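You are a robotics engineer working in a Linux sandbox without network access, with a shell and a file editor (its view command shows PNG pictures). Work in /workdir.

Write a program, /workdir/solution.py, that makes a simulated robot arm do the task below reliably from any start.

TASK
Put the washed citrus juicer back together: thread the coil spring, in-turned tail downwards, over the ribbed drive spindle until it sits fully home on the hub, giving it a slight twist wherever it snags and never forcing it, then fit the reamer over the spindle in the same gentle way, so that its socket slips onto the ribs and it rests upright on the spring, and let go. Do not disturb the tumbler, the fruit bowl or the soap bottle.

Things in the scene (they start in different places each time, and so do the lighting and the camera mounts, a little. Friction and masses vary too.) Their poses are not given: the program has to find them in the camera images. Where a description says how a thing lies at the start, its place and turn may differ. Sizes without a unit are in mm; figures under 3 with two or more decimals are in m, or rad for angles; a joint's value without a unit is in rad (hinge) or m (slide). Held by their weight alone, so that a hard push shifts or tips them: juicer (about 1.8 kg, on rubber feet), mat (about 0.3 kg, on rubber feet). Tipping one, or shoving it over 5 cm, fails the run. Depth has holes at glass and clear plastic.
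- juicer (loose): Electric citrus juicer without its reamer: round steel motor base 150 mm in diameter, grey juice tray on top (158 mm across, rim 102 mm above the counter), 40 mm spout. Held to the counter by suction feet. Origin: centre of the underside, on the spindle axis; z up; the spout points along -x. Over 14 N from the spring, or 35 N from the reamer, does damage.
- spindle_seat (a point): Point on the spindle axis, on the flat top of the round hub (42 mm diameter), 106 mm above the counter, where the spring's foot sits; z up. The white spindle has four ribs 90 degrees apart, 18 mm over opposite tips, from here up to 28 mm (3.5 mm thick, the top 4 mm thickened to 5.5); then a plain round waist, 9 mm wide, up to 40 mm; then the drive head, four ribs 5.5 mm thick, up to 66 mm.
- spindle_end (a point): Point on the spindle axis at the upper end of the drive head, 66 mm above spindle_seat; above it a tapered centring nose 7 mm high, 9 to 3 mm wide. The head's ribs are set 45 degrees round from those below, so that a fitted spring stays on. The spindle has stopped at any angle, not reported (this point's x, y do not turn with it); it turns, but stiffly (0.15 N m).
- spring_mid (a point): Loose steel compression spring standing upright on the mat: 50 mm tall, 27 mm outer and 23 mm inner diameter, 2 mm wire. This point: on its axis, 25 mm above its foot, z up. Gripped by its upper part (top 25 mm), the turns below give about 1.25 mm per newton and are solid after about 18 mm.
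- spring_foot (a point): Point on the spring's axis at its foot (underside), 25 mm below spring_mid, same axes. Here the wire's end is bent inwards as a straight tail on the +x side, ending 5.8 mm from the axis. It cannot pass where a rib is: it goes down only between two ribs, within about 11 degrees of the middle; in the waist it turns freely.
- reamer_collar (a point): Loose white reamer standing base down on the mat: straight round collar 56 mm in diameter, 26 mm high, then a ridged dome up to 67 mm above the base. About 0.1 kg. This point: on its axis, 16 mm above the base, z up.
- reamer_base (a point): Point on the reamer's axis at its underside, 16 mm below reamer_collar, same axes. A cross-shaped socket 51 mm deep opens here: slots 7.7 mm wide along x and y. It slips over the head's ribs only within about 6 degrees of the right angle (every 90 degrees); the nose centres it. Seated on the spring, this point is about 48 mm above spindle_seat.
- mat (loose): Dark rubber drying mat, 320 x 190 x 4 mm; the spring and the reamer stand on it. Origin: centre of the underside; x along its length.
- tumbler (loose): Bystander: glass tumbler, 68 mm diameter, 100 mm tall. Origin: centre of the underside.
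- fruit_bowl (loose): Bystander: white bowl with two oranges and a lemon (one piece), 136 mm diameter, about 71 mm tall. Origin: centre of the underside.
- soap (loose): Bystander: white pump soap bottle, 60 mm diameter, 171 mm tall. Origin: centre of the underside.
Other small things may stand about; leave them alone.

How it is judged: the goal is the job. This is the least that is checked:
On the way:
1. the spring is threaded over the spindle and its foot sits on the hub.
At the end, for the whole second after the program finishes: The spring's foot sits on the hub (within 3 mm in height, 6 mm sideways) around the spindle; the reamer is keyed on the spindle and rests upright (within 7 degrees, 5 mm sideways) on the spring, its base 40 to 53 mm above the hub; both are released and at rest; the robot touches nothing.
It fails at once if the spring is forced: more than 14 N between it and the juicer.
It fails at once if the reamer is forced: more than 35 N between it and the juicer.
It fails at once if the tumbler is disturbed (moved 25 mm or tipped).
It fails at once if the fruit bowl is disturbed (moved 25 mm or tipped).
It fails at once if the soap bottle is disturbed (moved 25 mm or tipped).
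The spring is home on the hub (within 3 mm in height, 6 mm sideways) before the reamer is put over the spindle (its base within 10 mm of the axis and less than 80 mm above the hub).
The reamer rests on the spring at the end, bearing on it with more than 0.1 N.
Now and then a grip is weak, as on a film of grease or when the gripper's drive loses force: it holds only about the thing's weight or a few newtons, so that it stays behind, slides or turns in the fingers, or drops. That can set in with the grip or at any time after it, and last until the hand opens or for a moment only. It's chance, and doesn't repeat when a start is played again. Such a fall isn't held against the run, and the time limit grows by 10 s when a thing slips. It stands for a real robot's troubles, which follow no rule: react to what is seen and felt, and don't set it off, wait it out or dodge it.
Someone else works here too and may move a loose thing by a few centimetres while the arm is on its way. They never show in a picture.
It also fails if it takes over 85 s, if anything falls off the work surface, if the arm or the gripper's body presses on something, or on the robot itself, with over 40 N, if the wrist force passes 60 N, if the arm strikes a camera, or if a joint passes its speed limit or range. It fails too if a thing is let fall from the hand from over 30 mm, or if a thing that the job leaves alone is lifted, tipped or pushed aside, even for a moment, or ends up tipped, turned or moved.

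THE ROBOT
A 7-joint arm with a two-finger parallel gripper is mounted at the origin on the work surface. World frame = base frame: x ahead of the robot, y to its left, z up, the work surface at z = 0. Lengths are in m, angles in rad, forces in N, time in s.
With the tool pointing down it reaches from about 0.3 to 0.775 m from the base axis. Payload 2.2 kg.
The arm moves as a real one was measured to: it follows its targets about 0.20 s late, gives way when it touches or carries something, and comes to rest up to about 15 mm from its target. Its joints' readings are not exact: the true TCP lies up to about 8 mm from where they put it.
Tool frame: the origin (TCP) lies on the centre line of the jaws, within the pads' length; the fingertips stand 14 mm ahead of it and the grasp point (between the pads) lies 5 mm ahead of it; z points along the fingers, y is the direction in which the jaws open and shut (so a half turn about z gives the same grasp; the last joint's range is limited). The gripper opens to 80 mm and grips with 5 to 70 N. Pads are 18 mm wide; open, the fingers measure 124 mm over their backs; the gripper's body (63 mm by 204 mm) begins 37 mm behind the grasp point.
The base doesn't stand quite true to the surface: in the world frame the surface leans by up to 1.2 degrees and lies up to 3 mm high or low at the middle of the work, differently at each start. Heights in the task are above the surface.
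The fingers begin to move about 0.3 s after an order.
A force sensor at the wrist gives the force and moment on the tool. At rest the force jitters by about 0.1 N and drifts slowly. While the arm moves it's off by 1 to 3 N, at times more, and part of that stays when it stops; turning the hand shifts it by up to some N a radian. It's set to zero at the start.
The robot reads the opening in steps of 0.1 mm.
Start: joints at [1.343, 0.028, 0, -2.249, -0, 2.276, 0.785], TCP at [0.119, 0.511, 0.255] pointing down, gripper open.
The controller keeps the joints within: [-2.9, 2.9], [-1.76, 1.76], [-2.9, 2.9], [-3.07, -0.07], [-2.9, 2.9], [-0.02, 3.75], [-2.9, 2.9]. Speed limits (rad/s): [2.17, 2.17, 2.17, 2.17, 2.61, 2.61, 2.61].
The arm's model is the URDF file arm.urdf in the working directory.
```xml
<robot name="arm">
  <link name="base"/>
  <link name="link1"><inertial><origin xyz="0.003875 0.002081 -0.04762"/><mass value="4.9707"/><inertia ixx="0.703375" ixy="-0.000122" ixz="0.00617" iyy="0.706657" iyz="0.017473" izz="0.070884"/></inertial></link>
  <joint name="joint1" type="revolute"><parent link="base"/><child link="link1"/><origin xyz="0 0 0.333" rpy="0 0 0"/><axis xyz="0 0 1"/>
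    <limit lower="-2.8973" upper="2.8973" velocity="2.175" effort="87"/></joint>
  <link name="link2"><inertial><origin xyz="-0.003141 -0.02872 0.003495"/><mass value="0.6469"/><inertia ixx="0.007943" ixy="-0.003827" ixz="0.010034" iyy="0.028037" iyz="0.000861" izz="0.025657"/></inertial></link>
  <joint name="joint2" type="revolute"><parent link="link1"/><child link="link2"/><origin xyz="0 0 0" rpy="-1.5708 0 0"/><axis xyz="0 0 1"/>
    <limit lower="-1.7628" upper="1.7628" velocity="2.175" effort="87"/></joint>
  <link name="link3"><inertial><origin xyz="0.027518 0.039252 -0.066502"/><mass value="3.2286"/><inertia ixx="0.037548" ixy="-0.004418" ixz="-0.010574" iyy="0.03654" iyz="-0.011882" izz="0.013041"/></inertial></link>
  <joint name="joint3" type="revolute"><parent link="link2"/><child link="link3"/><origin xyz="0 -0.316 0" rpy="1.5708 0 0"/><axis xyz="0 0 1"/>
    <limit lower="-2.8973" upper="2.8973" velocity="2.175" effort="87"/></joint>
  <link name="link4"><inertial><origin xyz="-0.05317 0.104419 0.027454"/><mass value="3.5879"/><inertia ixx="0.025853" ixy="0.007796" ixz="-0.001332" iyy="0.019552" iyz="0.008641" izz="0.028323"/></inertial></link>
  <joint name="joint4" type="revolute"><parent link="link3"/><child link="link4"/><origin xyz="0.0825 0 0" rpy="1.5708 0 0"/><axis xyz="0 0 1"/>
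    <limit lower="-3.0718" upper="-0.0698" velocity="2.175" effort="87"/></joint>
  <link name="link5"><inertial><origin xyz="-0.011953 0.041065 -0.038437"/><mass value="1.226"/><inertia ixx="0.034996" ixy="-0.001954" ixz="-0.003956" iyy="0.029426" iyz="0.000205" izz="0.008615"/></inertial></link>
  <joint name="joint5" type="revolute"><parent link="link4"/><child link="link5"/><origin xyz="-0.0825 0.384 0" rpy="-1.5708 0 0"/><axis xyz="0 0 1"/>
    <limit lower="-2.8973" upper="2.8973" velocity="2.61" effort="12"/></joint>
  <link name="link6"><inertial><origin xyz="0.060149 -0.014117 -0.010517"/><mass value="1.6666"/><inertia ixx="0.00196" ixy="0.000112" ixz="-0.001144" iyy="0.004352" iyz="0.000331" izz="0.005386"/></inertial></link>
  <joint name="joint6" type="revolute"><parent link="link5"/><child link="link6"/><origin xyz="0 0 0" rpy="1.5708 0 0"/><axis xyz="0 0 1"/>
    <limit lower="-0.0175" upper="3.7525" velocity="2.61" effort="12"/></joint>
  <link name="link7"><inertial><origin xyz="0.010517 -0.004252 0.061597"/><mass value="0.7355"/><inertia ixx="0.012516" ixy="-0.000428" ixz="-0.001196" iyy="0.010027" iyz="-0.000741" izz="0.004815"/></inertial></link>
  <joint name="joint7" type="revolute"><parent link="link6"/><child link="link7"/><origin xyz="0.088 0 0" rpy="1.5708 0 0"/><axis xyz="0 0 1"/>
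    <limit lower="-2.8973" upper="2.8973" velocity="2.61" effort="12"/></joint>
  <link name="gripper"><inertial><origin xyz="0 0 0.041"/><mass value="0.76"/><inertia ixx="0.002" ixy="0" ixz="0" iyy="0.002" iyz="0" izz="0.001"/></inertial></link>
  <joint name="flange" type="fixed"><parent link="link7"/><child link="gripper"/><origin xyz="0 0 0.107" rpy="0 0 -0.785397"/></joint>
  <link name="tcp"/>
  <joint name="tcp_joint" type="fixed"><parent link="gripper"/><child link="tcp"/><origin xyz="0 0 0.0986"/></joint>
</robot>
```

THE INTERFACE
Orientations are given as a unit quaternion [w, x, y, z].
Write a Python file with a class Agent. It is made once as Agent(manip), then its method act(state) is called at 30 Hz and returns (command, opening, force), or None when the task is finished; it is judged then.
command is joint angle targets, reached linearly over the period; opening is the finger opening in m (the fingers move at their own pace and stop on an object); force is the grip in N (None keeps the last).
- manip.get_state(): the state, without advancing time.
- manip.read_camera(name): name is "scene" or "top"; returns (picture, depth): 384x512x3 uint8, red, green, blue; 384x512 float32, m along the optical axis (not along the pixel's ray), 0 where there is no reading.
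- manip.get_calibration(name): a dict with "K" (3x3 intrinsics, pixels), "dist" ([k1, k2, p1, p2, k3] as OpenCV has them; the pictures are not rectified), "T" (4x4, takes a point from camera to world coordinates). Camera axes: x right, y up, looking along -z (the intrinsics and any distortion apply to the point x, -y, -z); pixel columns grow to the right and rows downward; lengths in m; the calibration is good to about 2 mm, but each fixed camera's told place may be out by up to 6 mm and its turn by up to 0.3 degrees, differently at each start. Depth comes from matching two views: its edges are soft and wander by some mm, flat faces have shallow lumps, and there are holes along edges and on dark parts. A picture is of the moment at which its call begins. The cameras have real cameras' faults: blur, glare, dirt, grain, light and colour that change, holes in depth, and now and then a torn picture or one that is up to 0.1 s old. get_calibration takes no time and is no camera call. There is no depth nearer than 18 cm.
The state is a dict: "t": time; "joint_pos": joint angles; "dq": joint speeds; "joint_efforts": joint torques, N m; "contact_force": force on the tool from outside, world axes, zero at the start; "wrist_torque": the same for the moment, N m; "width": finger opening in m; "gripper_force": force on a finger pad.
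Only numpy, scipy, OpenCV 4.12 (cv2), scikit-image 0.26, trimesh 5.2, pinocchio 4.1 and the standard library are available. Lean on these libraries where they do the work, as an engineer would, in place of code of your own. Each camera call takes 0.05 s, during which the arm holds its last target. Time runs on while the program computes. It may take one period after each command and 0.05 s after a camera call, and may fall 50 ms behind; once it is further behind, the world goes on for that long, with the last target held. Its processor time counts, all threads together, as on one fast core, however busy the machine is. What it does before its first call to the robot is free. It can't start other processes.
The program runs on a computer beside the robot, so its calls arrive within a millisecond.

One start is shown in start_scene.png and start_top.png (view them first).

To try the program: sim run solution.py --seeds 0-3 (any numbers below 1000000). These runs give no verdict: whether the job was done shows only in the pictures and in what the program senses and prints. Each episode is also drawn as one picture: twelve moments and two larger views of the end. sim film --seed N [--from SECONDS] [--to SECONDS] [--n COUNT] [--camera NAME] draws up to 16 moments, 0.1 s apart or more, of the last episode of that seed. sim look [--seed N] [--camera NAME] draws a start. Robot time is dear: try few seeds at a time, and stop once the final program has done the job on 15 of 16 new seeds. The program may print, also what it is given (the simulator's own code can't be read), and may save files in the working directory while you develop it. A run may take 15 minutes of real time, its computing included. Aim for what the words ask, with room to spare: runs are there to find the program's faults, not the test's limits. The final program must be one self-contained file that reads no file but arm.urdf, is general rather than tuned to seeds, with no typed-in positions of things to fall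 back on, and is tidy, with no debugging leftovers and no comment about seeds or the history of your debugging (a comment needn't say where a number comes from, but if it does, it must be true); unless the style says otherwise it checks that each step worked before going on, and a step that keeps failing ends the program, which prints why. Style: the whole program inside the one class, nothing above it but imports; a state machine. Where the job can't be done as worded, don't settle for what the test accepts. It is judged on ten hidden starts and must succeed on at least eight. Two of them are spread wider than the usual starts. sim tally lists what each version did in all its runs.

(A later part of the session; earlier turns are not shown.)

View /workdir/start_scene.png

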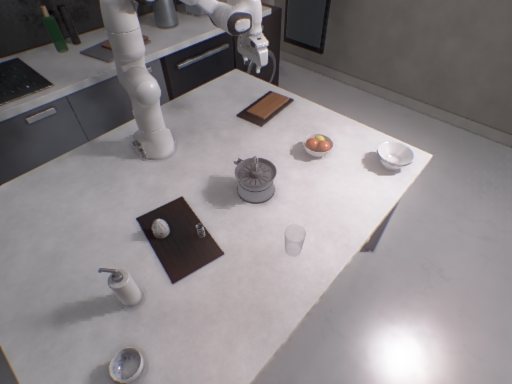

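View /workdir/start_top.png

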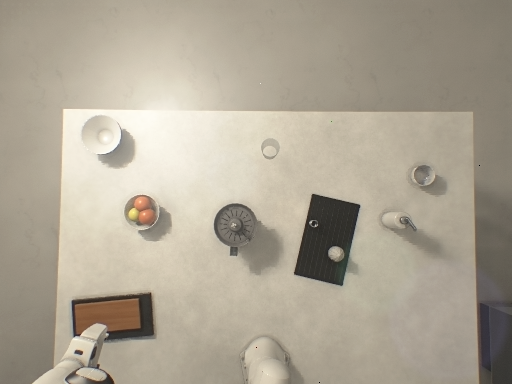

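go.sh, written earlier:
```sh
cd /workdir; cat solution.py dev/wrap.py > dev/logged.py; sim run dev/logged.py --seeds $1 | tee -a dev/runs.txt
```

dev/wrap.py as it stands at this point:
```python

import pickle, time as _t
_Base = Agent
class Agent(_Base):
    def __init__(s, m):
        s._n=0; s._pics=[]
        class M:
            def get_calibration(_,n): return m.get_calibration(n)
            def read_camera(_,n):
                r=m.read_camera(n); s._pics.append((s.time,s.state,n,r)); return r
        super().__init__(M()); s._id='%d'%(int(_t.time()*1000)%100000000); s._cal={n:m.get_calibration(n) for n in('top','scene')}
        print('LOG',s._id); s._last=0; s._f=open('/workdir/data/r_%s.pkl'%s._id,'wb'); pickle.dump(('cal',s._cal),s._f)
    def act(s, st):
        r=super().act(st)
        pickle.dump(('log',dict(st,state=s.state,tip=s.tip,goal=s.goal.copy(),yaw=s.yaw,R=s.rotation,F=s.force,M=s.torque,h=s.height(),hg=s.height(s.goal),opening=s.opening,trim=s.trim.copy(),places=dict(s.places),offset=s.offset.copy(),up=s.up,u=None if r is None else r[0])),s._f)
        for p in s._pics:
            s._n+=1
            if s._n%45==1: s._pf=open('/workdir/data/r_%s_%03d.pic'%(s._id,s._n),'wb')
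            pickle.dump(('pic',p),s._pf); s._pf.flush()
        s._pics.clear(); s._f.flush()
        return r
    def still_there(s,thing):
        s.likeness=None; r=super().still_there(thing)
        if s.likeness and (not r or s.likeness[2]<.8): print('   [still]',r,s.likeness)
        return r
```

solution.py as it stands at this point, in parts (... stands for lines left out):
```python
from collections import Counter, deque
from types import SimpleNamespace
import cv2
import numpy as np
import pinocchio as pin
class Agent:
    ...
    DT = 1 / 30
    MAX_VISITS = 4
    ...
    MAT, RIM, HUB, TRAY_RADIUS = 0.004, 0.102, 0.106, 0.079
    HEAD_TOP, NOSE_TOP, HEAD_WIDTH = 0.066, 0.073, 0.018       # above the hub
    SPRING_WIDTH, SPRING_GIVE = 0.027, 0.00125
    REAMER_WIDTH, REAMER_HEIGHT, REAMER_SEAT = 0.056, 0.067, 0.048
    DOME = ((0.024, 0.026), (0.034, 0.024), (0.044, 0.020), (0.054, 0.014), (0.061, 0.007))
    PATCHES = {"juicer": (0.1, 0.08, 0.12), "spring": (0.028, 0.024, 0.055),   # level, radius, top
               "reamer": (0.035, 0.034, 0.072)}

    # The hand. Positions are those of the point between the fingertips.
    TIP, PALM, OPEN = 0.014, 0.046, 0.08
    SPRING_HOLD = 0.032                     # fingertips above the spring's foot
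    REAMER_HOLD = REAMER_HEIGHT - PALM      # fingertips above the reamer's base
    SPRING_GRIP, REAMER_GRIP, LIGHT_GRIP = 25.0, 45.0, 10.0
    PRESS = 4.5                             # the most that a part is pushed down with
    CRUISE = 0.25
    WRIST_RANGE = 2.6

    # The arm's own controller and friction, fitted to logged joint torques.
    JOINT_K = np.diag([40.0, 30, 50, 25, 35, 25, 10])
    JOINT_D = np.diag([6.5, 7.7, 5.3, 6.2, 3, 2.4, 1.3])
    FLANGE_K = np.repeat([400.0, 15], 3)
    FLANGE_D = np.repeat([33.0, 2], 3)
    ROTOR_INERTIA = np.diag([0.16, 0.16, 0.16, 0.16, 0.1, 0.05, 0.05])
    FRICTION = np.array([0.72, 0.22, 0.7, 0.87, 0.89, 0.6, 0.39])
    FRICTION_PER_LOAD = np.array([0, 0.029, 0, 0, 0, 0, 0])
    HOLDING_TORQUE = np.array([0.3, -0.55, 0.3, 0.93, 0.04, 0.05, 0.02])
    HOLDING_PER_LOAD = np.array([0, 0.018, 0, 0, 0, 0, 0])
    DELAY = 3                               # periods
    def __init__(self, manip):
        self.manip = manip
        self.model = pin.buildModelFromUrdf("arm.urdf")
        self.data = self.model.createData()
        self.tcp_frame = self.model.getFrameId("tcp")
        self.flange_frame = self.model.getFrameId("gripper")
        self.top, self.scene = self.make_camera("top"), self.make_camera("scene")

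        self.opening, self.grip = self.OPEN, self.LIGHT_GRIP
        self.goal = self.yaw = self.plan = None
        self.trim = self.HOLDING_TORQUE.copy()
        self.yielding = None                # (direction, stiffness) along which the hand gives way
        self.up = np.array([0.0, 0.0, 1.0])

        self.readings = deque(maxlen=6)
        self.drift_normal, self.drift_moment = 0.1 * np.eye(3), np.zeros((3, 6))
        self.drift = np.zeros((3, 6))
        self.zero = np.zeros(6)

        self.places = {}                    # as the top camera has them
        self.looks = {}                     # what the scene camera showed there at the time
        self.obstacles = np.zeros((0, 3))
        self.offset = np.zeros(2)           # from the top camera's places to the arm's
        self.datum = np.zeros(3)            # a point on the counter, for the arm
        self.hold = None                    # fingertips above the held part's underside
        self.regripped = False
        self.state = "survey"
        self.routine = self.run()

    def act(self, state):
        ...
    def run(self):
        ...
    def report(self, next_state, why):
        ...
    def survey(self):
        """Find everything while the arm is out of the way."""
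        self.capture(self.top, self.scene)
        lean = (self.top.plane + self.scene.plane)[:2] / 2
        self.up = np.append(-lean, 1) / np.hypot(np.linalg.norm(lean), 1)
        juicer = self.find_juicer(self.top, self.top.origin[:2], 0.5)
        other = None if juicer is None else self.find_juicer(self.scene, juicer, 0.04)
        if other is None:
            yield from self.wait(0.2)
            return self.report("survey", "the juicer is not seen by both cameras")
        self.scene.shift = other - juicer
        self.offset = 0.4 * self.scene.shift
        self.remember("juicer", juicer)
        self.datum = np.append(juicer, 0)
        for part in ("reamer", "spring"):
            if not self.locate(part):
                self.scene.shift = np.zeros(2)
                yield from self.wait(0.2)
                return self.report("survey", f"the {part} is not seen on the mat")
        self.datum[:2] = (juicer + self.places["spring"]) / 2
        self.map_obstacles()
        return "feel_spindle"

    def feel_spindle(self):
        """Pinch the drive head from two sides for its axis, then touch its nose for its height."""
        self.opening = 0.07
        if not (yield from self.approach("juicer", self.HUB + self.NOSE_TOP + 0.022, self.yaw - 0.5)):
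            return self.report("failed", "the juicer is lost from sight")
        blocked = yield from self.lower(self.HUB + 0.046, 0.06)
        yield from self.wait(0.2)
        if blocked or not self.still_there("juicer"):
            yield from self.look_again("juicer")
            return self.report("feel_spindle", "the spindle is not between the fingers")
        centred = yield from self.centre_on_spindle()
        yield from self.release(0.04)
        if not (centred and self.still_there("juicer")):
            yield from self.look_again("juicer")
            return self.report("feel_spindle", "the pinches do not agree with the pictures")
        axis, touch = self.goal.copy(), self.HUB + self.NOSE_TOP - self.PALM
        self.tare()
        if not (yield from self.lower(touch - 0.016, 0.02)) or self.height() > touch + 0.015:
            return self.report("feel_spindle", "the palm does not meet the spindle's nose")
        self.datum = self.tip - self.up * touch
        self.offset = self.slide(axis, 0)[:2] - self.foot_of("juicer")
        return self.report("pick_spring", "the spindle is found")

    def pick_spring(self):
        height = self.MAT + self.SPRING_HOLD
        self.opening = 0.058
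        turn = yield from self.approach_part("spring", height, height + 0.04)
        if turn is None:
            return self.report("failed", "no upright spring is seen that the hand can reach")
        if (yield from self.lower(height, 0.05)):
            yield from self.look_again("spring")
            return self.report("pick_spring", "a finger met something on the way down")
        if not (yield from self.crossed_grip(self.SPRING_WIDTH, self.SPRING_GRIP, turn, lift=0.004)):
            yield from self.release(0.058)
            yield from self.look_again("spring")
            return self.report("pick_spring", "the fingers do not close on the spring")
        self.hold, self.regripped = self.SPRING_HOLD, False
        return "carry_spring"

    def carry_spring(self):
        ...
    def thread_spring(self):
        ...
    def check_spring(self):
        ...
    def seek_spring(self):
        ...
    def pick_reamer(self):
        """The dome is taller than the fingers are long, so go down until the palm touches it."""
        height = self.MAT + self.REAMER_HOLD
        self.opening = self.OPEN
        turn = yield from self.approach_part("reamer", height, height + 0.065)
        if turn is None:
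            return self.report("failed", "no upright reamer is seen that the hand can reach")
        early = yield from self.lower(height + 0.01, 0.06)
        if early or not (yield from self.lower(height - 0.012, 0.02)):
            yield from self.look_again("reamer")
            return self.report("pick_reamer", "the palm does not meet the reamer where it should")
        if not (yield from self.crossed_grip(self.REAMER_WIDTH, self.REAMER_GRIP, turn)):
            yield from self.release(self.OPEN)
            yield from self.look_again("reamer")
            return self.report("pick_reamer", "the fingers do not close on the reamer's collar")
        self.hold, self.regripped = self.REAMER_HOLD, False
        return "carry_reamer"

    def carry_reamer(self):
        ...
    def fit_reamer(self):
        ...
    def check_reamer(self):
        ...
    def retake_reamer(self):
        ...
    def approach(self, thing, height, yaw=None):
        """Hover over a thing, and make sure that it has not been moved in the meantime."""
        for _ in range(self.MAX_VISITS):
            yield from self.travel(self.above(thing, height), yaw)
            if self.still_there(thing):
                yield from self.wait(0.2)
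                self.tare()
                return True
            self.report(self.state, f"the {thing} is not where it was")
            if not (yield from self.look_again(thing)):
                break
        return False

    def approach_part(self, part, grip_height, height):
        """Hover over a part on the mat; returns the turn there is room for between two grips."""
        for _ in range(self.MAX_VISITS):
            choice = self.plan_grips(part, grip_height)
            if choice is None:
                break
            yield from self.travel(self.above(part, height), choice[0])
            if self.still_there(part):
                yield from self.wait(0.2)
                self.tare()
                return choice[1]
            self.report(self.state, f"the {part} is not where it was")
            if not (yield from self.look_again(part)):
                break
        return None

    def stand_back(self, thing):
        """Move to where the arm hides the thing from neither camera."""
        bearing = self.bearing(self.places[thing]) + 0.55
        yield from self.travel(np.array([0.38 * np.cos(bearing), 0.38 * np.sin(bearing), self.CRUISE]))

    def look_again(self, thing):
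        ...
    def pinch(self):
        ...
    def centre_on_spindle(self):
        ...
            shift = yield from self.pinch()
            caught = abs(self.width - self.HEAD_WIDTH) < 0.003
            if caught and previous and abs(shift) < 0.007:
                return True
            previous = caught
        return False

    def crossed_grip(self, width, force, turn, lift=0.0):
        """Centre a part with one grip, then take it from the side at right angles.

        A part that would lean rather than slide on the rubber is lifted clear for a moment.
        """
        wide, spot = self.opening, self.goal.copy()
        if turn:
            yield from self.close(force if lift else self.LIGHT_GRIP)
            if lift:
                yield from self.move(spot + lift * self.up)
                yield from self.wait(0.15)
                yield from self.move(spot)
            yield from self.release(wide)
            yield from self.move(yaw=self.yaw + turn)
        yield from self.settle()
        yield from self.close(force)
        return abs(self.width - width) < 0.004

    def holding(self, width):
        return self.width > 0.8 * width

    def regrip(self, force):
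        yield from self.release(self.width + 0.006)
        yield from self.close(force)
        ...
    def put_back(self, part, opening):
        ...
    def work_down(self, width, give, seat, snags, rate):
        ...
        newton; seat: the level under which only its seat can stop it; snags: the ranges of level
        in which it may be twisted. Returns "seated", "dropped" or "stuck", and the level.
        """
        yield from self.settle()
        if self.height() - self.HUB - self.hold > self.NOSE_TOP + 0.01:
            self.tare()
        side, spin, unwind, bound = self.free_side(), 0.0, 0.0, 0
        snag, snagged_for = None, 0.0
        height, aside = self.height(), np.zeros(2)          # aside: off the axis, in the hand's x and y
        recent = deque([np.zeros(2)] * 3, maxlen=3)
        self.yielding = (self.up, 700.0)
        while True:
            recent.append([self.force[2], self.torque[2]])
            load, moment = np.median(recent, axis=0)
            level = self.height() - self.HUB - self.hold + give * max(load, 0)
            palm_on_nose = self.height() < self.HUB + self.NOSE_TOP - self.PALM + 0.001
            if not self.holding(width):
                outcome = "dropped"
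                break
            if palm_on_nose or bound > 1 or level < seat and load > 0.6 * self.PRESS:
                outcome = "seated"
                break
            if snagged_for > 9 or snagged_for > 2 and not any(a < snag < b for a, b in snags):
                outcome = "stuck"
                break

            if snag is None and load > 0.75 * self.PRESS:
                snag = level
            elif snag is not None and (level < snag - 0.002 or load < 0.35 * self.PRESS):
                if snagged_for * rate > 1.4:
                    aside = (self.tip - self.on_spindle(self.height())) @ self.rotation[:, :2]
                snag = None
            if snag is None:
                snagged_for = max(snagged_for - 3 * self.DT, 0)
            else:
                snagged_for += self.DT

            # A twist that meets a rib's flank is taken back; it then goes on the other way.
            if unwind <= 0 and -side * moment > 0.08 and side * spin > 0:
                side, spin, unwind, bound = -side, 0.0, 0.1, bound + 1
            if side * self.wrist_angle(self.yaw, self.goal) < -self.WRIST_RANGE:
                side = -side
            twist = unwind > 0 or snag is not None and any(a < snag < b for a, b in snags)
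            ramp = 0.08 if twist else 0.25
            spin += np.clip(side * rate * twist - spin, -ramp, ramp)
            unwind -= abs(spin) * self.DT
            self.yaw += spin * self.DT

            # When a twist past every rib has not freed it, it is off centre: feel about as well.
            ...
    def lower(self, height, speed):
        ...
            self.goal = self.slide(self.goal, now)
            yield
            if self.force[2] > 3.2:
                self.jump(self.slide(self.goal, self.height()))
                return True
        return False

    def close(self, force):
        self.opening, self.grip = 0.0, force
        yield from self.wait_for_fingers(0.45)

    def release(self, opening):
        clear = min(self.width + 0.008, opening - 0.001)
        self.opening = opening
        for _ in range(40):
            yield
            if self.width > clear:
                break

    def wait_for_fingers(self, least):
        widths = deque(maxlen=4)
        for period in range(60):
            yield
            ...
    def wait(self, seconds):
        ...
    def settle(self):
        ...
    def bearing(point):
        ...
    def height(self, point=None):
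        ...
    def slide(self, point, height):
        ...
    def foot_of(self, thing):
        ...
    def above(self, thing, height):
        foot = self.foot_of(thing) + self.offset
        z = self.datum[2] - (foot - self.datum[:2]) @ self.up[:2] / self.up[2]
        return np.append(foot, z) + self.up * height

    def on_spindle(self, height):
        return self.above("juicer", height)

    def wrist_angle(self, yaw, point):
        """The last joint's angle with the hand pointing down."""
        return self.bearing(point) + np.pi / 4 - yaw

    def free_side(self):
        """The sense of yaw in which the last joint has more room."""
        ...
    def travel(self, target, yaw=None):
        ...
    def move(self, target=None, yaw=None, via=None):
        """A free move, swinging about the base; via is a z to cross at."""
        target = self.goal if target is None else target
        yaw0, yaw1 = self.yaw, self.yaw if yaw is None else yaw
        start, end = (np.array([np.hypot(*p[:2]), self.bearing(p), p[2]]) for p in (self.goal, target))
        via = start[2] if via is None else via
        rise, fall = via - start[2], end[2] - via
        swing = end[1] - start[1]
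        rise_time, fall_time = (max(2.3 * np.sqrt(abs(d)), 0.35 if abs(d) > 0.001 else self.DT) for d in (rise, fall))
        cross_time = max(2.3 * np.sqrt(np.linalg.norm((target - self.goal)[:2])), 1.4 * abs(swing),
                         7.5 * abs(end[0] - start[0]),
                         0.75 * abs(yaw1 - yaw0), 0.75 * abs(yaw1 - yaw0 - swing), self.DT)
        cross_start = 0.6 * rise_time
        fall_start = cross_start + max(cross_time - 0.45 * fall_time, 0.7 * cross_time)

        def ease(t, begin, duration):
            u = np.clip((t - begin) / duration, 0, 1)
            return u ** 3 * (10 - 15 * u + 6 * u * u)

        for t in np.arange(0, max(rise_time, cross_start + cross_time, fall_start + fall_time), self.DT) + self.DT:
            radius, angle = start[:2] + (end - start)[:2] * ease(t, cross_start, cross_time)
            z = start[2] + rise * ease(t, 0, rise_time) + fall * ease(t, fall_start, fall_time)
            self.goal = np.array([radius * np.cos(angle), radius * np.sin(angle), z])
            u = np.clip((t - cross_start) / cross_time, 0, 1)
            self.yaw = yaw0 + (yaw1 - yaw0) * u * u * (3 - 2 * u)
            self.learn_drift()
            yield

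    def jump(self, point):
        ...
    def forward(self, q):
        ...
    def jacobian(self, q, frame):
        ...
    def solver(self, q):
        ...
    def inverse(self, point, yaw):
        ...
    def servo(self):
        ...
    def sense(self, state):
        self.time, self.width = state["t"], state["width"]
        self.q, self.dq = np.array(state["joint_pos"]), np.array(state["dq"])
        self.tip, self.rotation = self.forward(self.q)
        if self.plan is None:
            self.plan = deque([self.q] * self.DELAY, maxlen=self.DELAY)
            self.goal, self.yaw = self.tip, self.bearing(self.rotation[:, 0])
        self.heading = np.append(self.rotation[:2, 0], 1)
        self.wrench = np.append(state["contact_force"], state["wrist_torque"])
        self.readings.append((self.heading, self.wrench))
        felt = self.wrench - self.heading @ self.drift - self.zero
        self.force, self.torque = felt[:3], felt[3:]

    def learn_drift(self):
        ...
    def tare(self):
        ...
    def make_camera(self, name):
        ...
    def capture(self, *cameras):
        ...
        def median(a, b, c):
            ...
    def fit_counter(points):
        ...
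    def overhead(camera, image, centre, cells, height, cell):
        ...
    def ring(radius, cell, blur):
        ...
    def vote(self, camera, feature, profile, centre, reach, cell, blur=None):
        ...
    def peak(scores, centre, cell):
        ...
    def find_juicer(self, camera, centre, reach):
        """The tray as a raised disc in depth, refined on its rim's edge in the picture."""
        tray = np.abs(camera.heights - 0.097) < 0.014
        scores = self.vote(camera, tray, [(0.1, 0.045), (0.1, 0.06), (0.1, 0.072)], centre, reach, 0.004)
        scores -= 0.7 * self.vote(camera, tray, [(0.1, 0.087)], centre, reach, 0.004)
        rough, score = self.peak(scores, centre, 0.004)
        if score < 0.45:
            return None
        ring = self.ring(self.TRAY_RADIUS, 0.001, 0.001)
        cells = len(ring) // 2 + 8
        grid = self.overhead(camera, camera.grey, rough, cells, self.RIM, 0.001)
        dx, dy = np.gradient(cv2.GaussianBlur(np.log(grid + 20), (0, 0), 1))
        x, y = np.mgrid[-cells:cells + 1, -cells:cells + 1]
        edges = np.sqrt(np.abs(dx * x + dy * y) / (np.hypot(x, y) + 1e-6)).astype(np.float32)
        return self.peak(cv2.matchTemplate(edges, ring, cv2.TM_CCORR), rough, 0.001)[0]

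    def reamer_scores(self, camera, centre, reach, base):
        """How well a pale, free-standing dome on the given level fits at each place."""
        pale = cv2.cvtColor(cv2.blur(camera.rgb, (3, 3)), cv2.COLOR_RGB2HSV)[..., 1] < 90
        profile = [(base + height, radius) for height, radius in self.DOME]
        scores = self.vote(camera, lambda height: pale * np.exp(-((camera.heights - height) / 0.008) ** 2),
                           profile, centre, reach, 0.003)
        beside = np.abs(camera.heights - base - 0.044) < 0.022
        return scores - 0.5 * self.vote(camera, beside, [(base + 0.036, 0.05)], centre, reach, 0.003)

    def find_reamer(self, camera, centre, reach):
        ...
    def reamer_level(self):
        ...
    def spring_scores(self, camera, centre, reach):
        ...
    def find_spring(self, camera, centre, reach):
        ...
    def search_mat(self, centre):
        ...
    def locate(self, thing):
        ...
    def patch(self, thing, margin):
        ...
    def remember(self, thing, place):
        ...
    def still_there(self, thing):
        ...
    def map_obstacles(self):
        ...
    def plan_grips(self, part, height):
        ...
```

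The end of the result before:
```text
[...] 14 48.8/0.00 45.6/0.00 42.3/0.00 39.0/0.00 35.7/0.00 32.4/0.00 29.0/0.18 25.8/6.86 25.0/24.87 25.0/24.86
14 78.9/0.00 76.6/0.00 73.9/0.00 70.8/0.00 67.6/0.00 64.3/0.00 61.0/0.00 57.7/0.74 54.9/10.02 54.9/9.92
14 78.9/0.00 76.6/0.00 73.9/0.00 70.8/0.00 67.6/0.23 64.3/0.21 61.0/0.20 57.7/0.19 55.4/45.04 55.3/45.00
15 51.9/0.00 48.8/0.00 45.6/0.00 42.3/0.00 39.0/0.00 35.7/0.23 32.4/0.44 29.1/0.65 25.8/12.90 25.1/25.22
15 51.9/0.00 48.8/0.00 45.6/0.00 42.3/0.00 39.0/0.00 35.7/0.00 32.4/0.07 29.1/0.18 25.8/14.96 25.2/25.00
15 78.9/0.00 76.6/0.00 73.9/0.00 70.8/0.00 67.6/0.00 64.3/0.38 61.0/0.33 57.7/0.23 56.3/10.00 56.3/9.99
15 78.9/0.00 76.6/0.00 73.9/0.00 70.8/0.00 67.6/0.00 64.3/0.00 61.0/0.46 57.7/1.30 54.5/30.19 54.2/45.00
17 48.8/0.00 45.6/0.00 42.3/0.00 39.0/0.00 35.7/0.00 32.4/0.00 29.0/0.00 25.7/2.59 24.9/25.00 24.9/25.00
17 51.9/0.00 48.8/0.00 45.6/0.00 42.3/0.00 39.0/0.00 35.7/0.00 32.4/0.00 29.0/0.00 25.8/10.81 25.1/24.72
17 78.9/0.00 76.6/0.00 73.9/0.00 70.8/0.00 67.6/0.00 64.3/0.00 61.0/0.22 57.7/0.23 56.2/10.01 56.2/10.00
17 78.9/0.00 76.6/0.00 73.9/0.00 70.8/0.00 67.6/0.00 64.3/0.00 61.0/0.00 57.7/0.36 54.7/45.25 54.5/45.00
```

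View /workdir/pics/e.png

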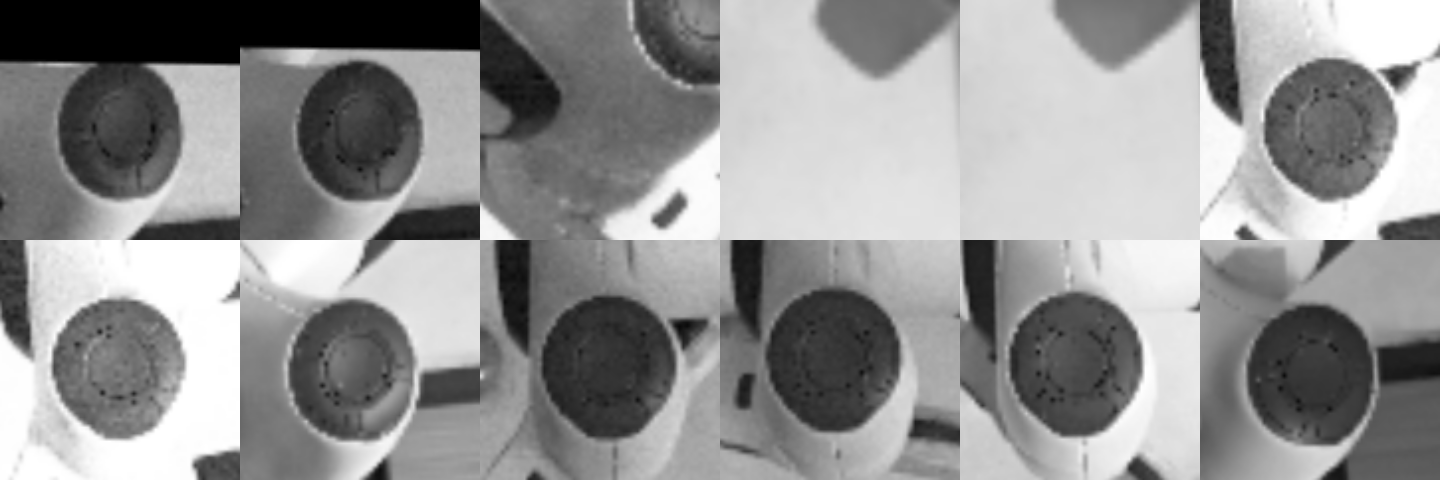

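```bash
cd /workdir; python3 - <<'E'
s=open('solution.py').read()
def rep(a,b):
    global s
    assert s.count(a)==1,(s.count(a),a)
    s=s.replace(a,b)
def between(a,b,new):
    global s
    i=s.index(a);j=s.index(b,i);s=s[:i]+new+s[j:]
rep("""    CRUISE = 0.25
""","""    CAP_HEIGHT, CAP_RADIUS = 0.294, 0.0335  # the dark cap on the wrist, on the hand's axis
    CRUISE = 0.25
""")
rep("""        self.offset = np.zeros(2)           # from the top camera's places to the arm's
""","""        self.offsets = {}                   # from the top camera's place to the arm's, near each thing
        self.cap_bias = np.zeros(2)         # what the cap misses of that offset: outwards, sideways
""")
rep("self.offset = 0.4 * self.scene.shift","self.offsets[\"juicer\"] = 0.4 * self.scene.shift")
rep("self.foot_of(thing) + self.offset\n","self.foot_of(thing) + self.offsets.get(thing, self.offsets[\"juicer\"])\n")
rep("""        blocked = yield from self.lower(self.HUB + 0.046, 0.06)
""","""        yield from self.line_up("juicer")
        blocked = yield from self.lower(self.HUB + 0.046, 0.06)
""")
rep("self.opening = 0.07\n","self.opening = 0.064\n")
rep("""        self.tare()
        if not (yield from self.lower(touch - 0.016""","""        cap_offset = self.cap_offset("juicer")
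        yield from self.wait(0.2)
        self.tare()
        if not (yield from self.lower(touch - 0.016""")
rep("""        self.offset = self.slide(axis, 0)[:2] - self.foot_of("juicer")
""","""        self.offsets["juicer"] = self.slide(axis, 0)[:2] - self.foot_of("juicer")
        if cap_offset is not None:
            self.cap_bias = (self.offsets["juicer"] - cap_offset) @ self.radial_axes()
""")
rep("""            if self.still_there(part):
                yield from self.wait(0.2)
                self.tare()
""","""            if self.still_there(part):
                yield from self.line_up(part)
""")
rep("""    def stand_back(self""",'''    def line_up(self, thing):
        """Correct the hovering hand's place by where the top camera sees the wrist."""
        offset = self.cap_offset(thing)
        if offset is not None:
            self.offsets[thing] = offset + self.radial_axes() @ self.cap_bias
            yield from self.move(self.above(thing, self.height(self.goal)))
        yield from self.wait(0.25)
        self.tare()

    def stand_back(self''')
rep("""    def wrist_angle(""",'''    def radial_axes(self):
        """Outwards from the base and sideways, as columns: the arm's own errors turn with these."""
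        x, y = self.tip[:2] / np.linalg.norm(self.tip[:2])
        return np.array([[x, -y], [y, x]])

    def wrist_angle(''')
between("        ring = self.ring(self.TRAY_RADIUS","    def reamer_scores",'''        edges, ring = self.radial_edges(camera, rough, self.RIM, self.TRAY_RADIUS, 8)
        return self.peak(cv2.matchTemplate(np.sqrt(np.abs(edges)), ring, cv2.TM_CCORR), rough, 0.001)[0]

    def radial_edges(self, camera, centre, height, radius, margin):
        """The outward rise of brightness on a 1 mm grid, and a ring to match against it."""
        ring = self.ring(radius, 0.001, 0.001)
        cells = len(ring) // 2 + margin
        grid = self.overhead(camera, camera.grey, centre, cells, height, 0.001)
        dx, dy = np.gradient(cv2.GaussianBlur(np.log(grid + 20), (0, 0), 1))
        x, y = np.mgrid[-cells:cells + 1, -cells:cells + 1]
        return np.float32((dx * x + dy * y) / (np.hypot(x, y) + 1e-6)), ring

    def cap_offset(self, thing):
        """From where the top camera sees the wrist's cap to where the joints put it, if it is seen."""
        self.capture(self.top)
        cap = self.tip - self.CAP_HEIGHT * self.rotation[:, 2]
        place, height = cap[:2] - self.offsets.get(thing, self.offsets["juicer"]), self.height(cap)
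        for margin in (20, 4):
            edges, ring = self.radial_edges(self.top, place, height, self.CAP_RADIUS, margin)
            place, score = self.peak(cv2.matchTemplate(edges, ring, cv2.TM_CCORR), place, 0.001)
            heights = self.overhead(self.top, self.top.heights, place, 10, height, 0.002)
            heights = heights[np.abs(heights - height) < 0.02]
            if heights.size > 100:
                height = np.median(heights)
        self.capinfo = (thing, cap[:2] - place, score, height - self.height(cap), (place - self.top.origin[:2]) / (self.top.origin[2] - height), self.radial_axes())
        return cap[:2] - place if score > 0.05 else None

''')
between("    def crossed_grip(","    def holding(",'''    def crossed_grip(self, width, force, turn, play, lift=0.0):
        """Grip a part from two sides in turn, until a grip after the first shoves it less than play.

        A part that would lean rather than slide on the rubber is lifted clear for a moment.
        """
        wide, spot = self.opening, self.goal.copy()
        for attempt in range(4):
            yield from self.settle()
            shove = yield from self.close(force if lift or attempt or not turn else self.LIGHT_GRIP)
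            if self.width < 0.5 * width:
                return False
            if not turn or attempt and shove < play:
                return abs(self.width - width) < 0.004
            if lift:
                yield from self.move(spot + lift * self.up)
                yield from self.wait(0.15)
                yield from self.move(spot)
            yield from self.release(wide)
            yield from self.move(yaw=self.yaw + turn * (-1) ** attempt)
        return False

''')
rep("self.SPRING_GRIP, turn, lift=0.004)","self.SPRING_GRIP, turn, 0.003, lift=0.004)")
rep("self.REAMER_GRIP, turn)):","self.REAMER_GRIP, turn, 0.005)):")
between("    def close(self, force):","    def release(",'''    def close(self, force):
        """Close the fingers; returns how far the first to touch had to shove the part."""
        self.opening, self.grip = 0.0, force
        first_touch = 0.0
        for _ in self.wait_for_fingers(0.45):
            yield
            if self.pad_force > 0.05:
                first_touch = max(first_touch, self.width)
        return (first_touch - self.width) / 2

''')
rep('''self.time, self.width = state["t"], state["width"]''','''self.time, self.width, self.pad_force = state["t"], state["width"], state["gripper_force"]''')
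rep("""            if snagged_for > 9 or snagged_for > 2 and not any(a < snag < b for a, b in snags):
""","""            if snagged_for > (8 if snag is None or on_ribs(snag) else 2):
""")
rep("snag is not None and any(a < snag < b for a, b in snags)","snag is not None and on_ribs(snag)")
rep("""        self.yielding = (self.up, 700.0)
""","""        self.yielding = (self.up, 700.0)

        def on_ribs(level):
            return any(low < level < high for low, high in snags)

""")
rep("""            if snag is None:
                snagged_for = max(snagged_for - 3 * self.DT, 0)
            else:
                snagged_for += self.DT
""","""            if snag is not None:
                snagged_for, last_snag = snagged_for + self.DT, snag
            elif level < last_snag - 0.005:
                snagged_for = 0.0
""")
rep("snag, snagged_for = None, 0.0","snag, last_snag, snagged_for = None, 0.0, 0.0")
rep("(8 if snag is None or on_ribs(snag) else 2)","(8 if on_ribs(last_snag) else 2)")
rep("max(2.3 * np.sqrt(np.linalg.norm((target - self.goal)[:2])),","max(2.3 * np.sqrt(np.linalg.norm((target - self.goal)[:2])) + 0.1,")
rep("0.75 * abs(yaw1 - yaw0 - swing), self.DT)","0.75 * abs(yaw1 - yaw0 - swing))")
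open('solution.py','w').write(s)
s=open('dev/wrap.py').read()
rep("offset=s.offset.copy()","offset=s.offsets.get('juicer',np.zeros(2)).copy(),capinfo=getattr(s,'capinfo',None)")
s+="""    def close(s,f):
        r=yield from super().close(f); print('   [grip] %.1f shove %.1f width %.1f'%(s.time,r*1e3,s.width*1e3)); return r
    def pinch(s):
        r=yield from super().pinch(); print('   [pinch] %.1f shift %.1f width %.1f'%(s.time,r*1e3,s.width*1e3)); return r
    def cap_offset(s,t):
        r=super().cap_offset(t); c=s.capinfo; print('   [cap]',t,np.round(c[1]*1e3,1),'score %.2f dh %.1f'%(c[2],c[3]*1e3),'bias',np.round(s.cap_bias*1e3,1)); return r
"""
open('dev/wrap.py','w').write(s)
E
bash dev/go.sh 11,12,17,18 | grep -v -e LOG -e printed -e drawn
```

```text
seed 11: ran (54.15 s, 0.1 s of it while the program computed)
  peaks (forces smoothed over 0.04 s; joint_speed as a share of its limit): {'wrist_N': 5.44, 'joint_speed': 0.77}
       [cap] juicer [ 5.  -0.6] score 0.04 dh 3.8 bias [0. 0.]
       [pinch] 6.5 shift 4.1 width 15.4
       [pinch] 9.7 shift 9.7 width 15.7
       [pinch] 12.7 shift 0.3 width 15.8
       [cap] juicer [ 5.9 -0.4] score 0.02 dh 3.7 bias [0. 0.]
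    15.0 s, feel_spindle: the spindle is found -> pick_spring
       [cap] spring [ 5.9 -3.2] score 0.13 dh -2.7 bias [0. 0.]
       [grip] 20.6 shove 2.0 width 25.1
       [grip] 24.1 shove 0.4 width 24.9
    32.5 s, thread_spring: seated with the foot 0 mm above the hub -> check_spring
       [pinch] 34.0 shift -0.2 width 15.6
    34.5 s, check_spring: the spring is home -> pick_reamer
       [cap] reamer [ 4.7 -2.3] score 0.15 dh -3.1 bias [0. 0.]
       [grip] 40.7 shove 2.7 width 55.6
       [grip] 43.1 shove 1.3 width 55.2
    50.5 s, fit_reamer: seated with the base 47 mm above the hub -> check_reamer
    52.4 s, check_reamer: the reamer is seen about 48 mm above the hub -> done
seed 12: ran (55.97 s, 0.12 s of it while the program computed)
  peaks (forces smoothed over 0.04 s; joint_speed as a share of its limit): {'wrist_N': 5.72, 'joint_speed': 0.77}
       [cap] juicer [ 1.6 -8. ] score 0.19 dh -3.0 bias [0. 0.]
       [pinch] 7.6 shift 6.4 width 18.0
       [pinch] 10.8 shift 0.1 width 17.9
       [cap] juicer [ 2.  -7.9] score 0.18 dh -2.1 bias [0. 0.]
    13.0 s, feel_spindle: the spindle is found -> pick_spring
       [cap] spring [ 1.3 -2.1] score 0.14 dh -5.4 bias [ 5.6 -2.7]
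       [grip] 18.7 shove 6.6 width 25.8
       [grip] 22.2 shove 2.1 width 24.9
    32.4 s, thread_spring: seated with the foot 1 mm above the hub -> check_spring
       [pinch] 34.0 shift -0.0 width 17.8
    34.4 s, check_spring: the spring is home -> pick_reamer
       [cap] reamer [ 2.7 -1.4] score 0.11 dh -5.5 bias [ 5.6 -2.7]
       [grip] 40.7 shove 1.0 width 55.6
       [grip] 43.0 shove 6.5 width 54.6
       [grip] 45.4 shove 1.2 width 55.3
    51.7 s, fit_reamer: seated with the base 47 mm above the hub -> check_reamer
    54.2 s, check_reamer: the reamer is seen about 48 mm above the hub -> done
seed 17: ran (52.5 s, 0.08 s of it while the program computed)
  peaks (forces smoothed over 0.04 s; joint_speed as a share of its limit): {'wrist_N': 5.58, 'joint_speed': 0.77}
       [cap] juicer [ 4.9 -6.7] score 0.21 dh -0.8 bias [0. 0.]
       [pinch] 7.1 shift 4.3 width 17.8
       [pinch] 10.3 shift 1.3 width 17.8
       [cap] juicer [ 5.4 -7.1] score 0.21 dh -0.2 bias [0. 0.]
    12.5 s, feel_spindle: the spindle is found -> pick_spring
       [cap] spring [ 6. -8.] score 0.17 dh -3.6 bias [ 3.4 -2. ]
       [grip] 17.6 shove 0.4 width 24.9
       [grip] 21.1 shove 0.3 width 25.1
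    30.1 s, thread_spring: seated with the foot 1 mm above the hub -> check_spring
       [pinch] 31.6 shift 0.0 width 17.8
    32.0 s, check_spring: the spring is home -> pick_reamer
       [cap] reamer [ 6.4 -8.3] score 0.19 dh -3.7 bias [ 3.4 -2. ]
       [grip] 37.9 shove 0.7 width 56.2
       [grip] 40.2 shove 1.5 width 54.6
    48.6 s, fit_reamer: seated with the base 48 mm above the hub -> check_reamer
    50.7 s, check_reamer: the reamer is seen about 48 mm above the hub -> done
seed 18: ran (57.94 s, 0.14 s of it while the program computed)
  peaks (forces smoothed over 0.04 s; joint_speed as a share of its limit): {'wrist_N': 5.74, 'joint_speed': 0.76}; upsets: ['juicer was moved 35 mm at 3.2 s']
       [still] False ('juicer', array([-0.00974864,  0.00600979]), np.float32(0.18585888), np.float64(0.6049751243781094))
    3.5 s, feel_spindle: the juicer is not where it was -> feel_spindle
       [cap] juicer [-2.5 -3.8] score 0.18 dh 0.3 bias [0. 0.]
       [pinch] 11.7 shift 5.3 width 17.7
       [pinch] 15.0 shift -0.3 width 17.7
       [cap] juicer [-2.2 -3.8] score 0.19 dh 0.4 bias [0. 0.]
    17.0 s, feel_spindle: the spindle is found -> pick_spring
       [cap] spring [-0.  -4.2] score 0.16 dh -0.1 bias [ 4.7 -1.8]
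       [grip] 22.1 shove 3.5 width 25.4
       [grip] 25.6 shove 1.9 width 25.2
    33.5 s, thread_spring: seated with the foot 2 mm above the hub -> check_spring
       [pinch] 35.1 shift -0.1 width 17.4
    35.5 s, check_spring: the spring is home -> pick_reamer
       [cap] reamer [-0.1 -4. ] score 0.14 dh -0.7 bias [ 4.7 -1.8]
       [grip] 41.7 shove 0.1 width 54.7
       [grip] 44.1 shove 6.0 width 55.5
       [grip] 46.4 shove 0.1 width 54.2
    54.2 s, fit_reamer: seated with the base 47 mm above the hub -> check_reamer
    56.1 s, check_reamer: the reamer is seen about 48 mm above the hub -> done
4 run
```

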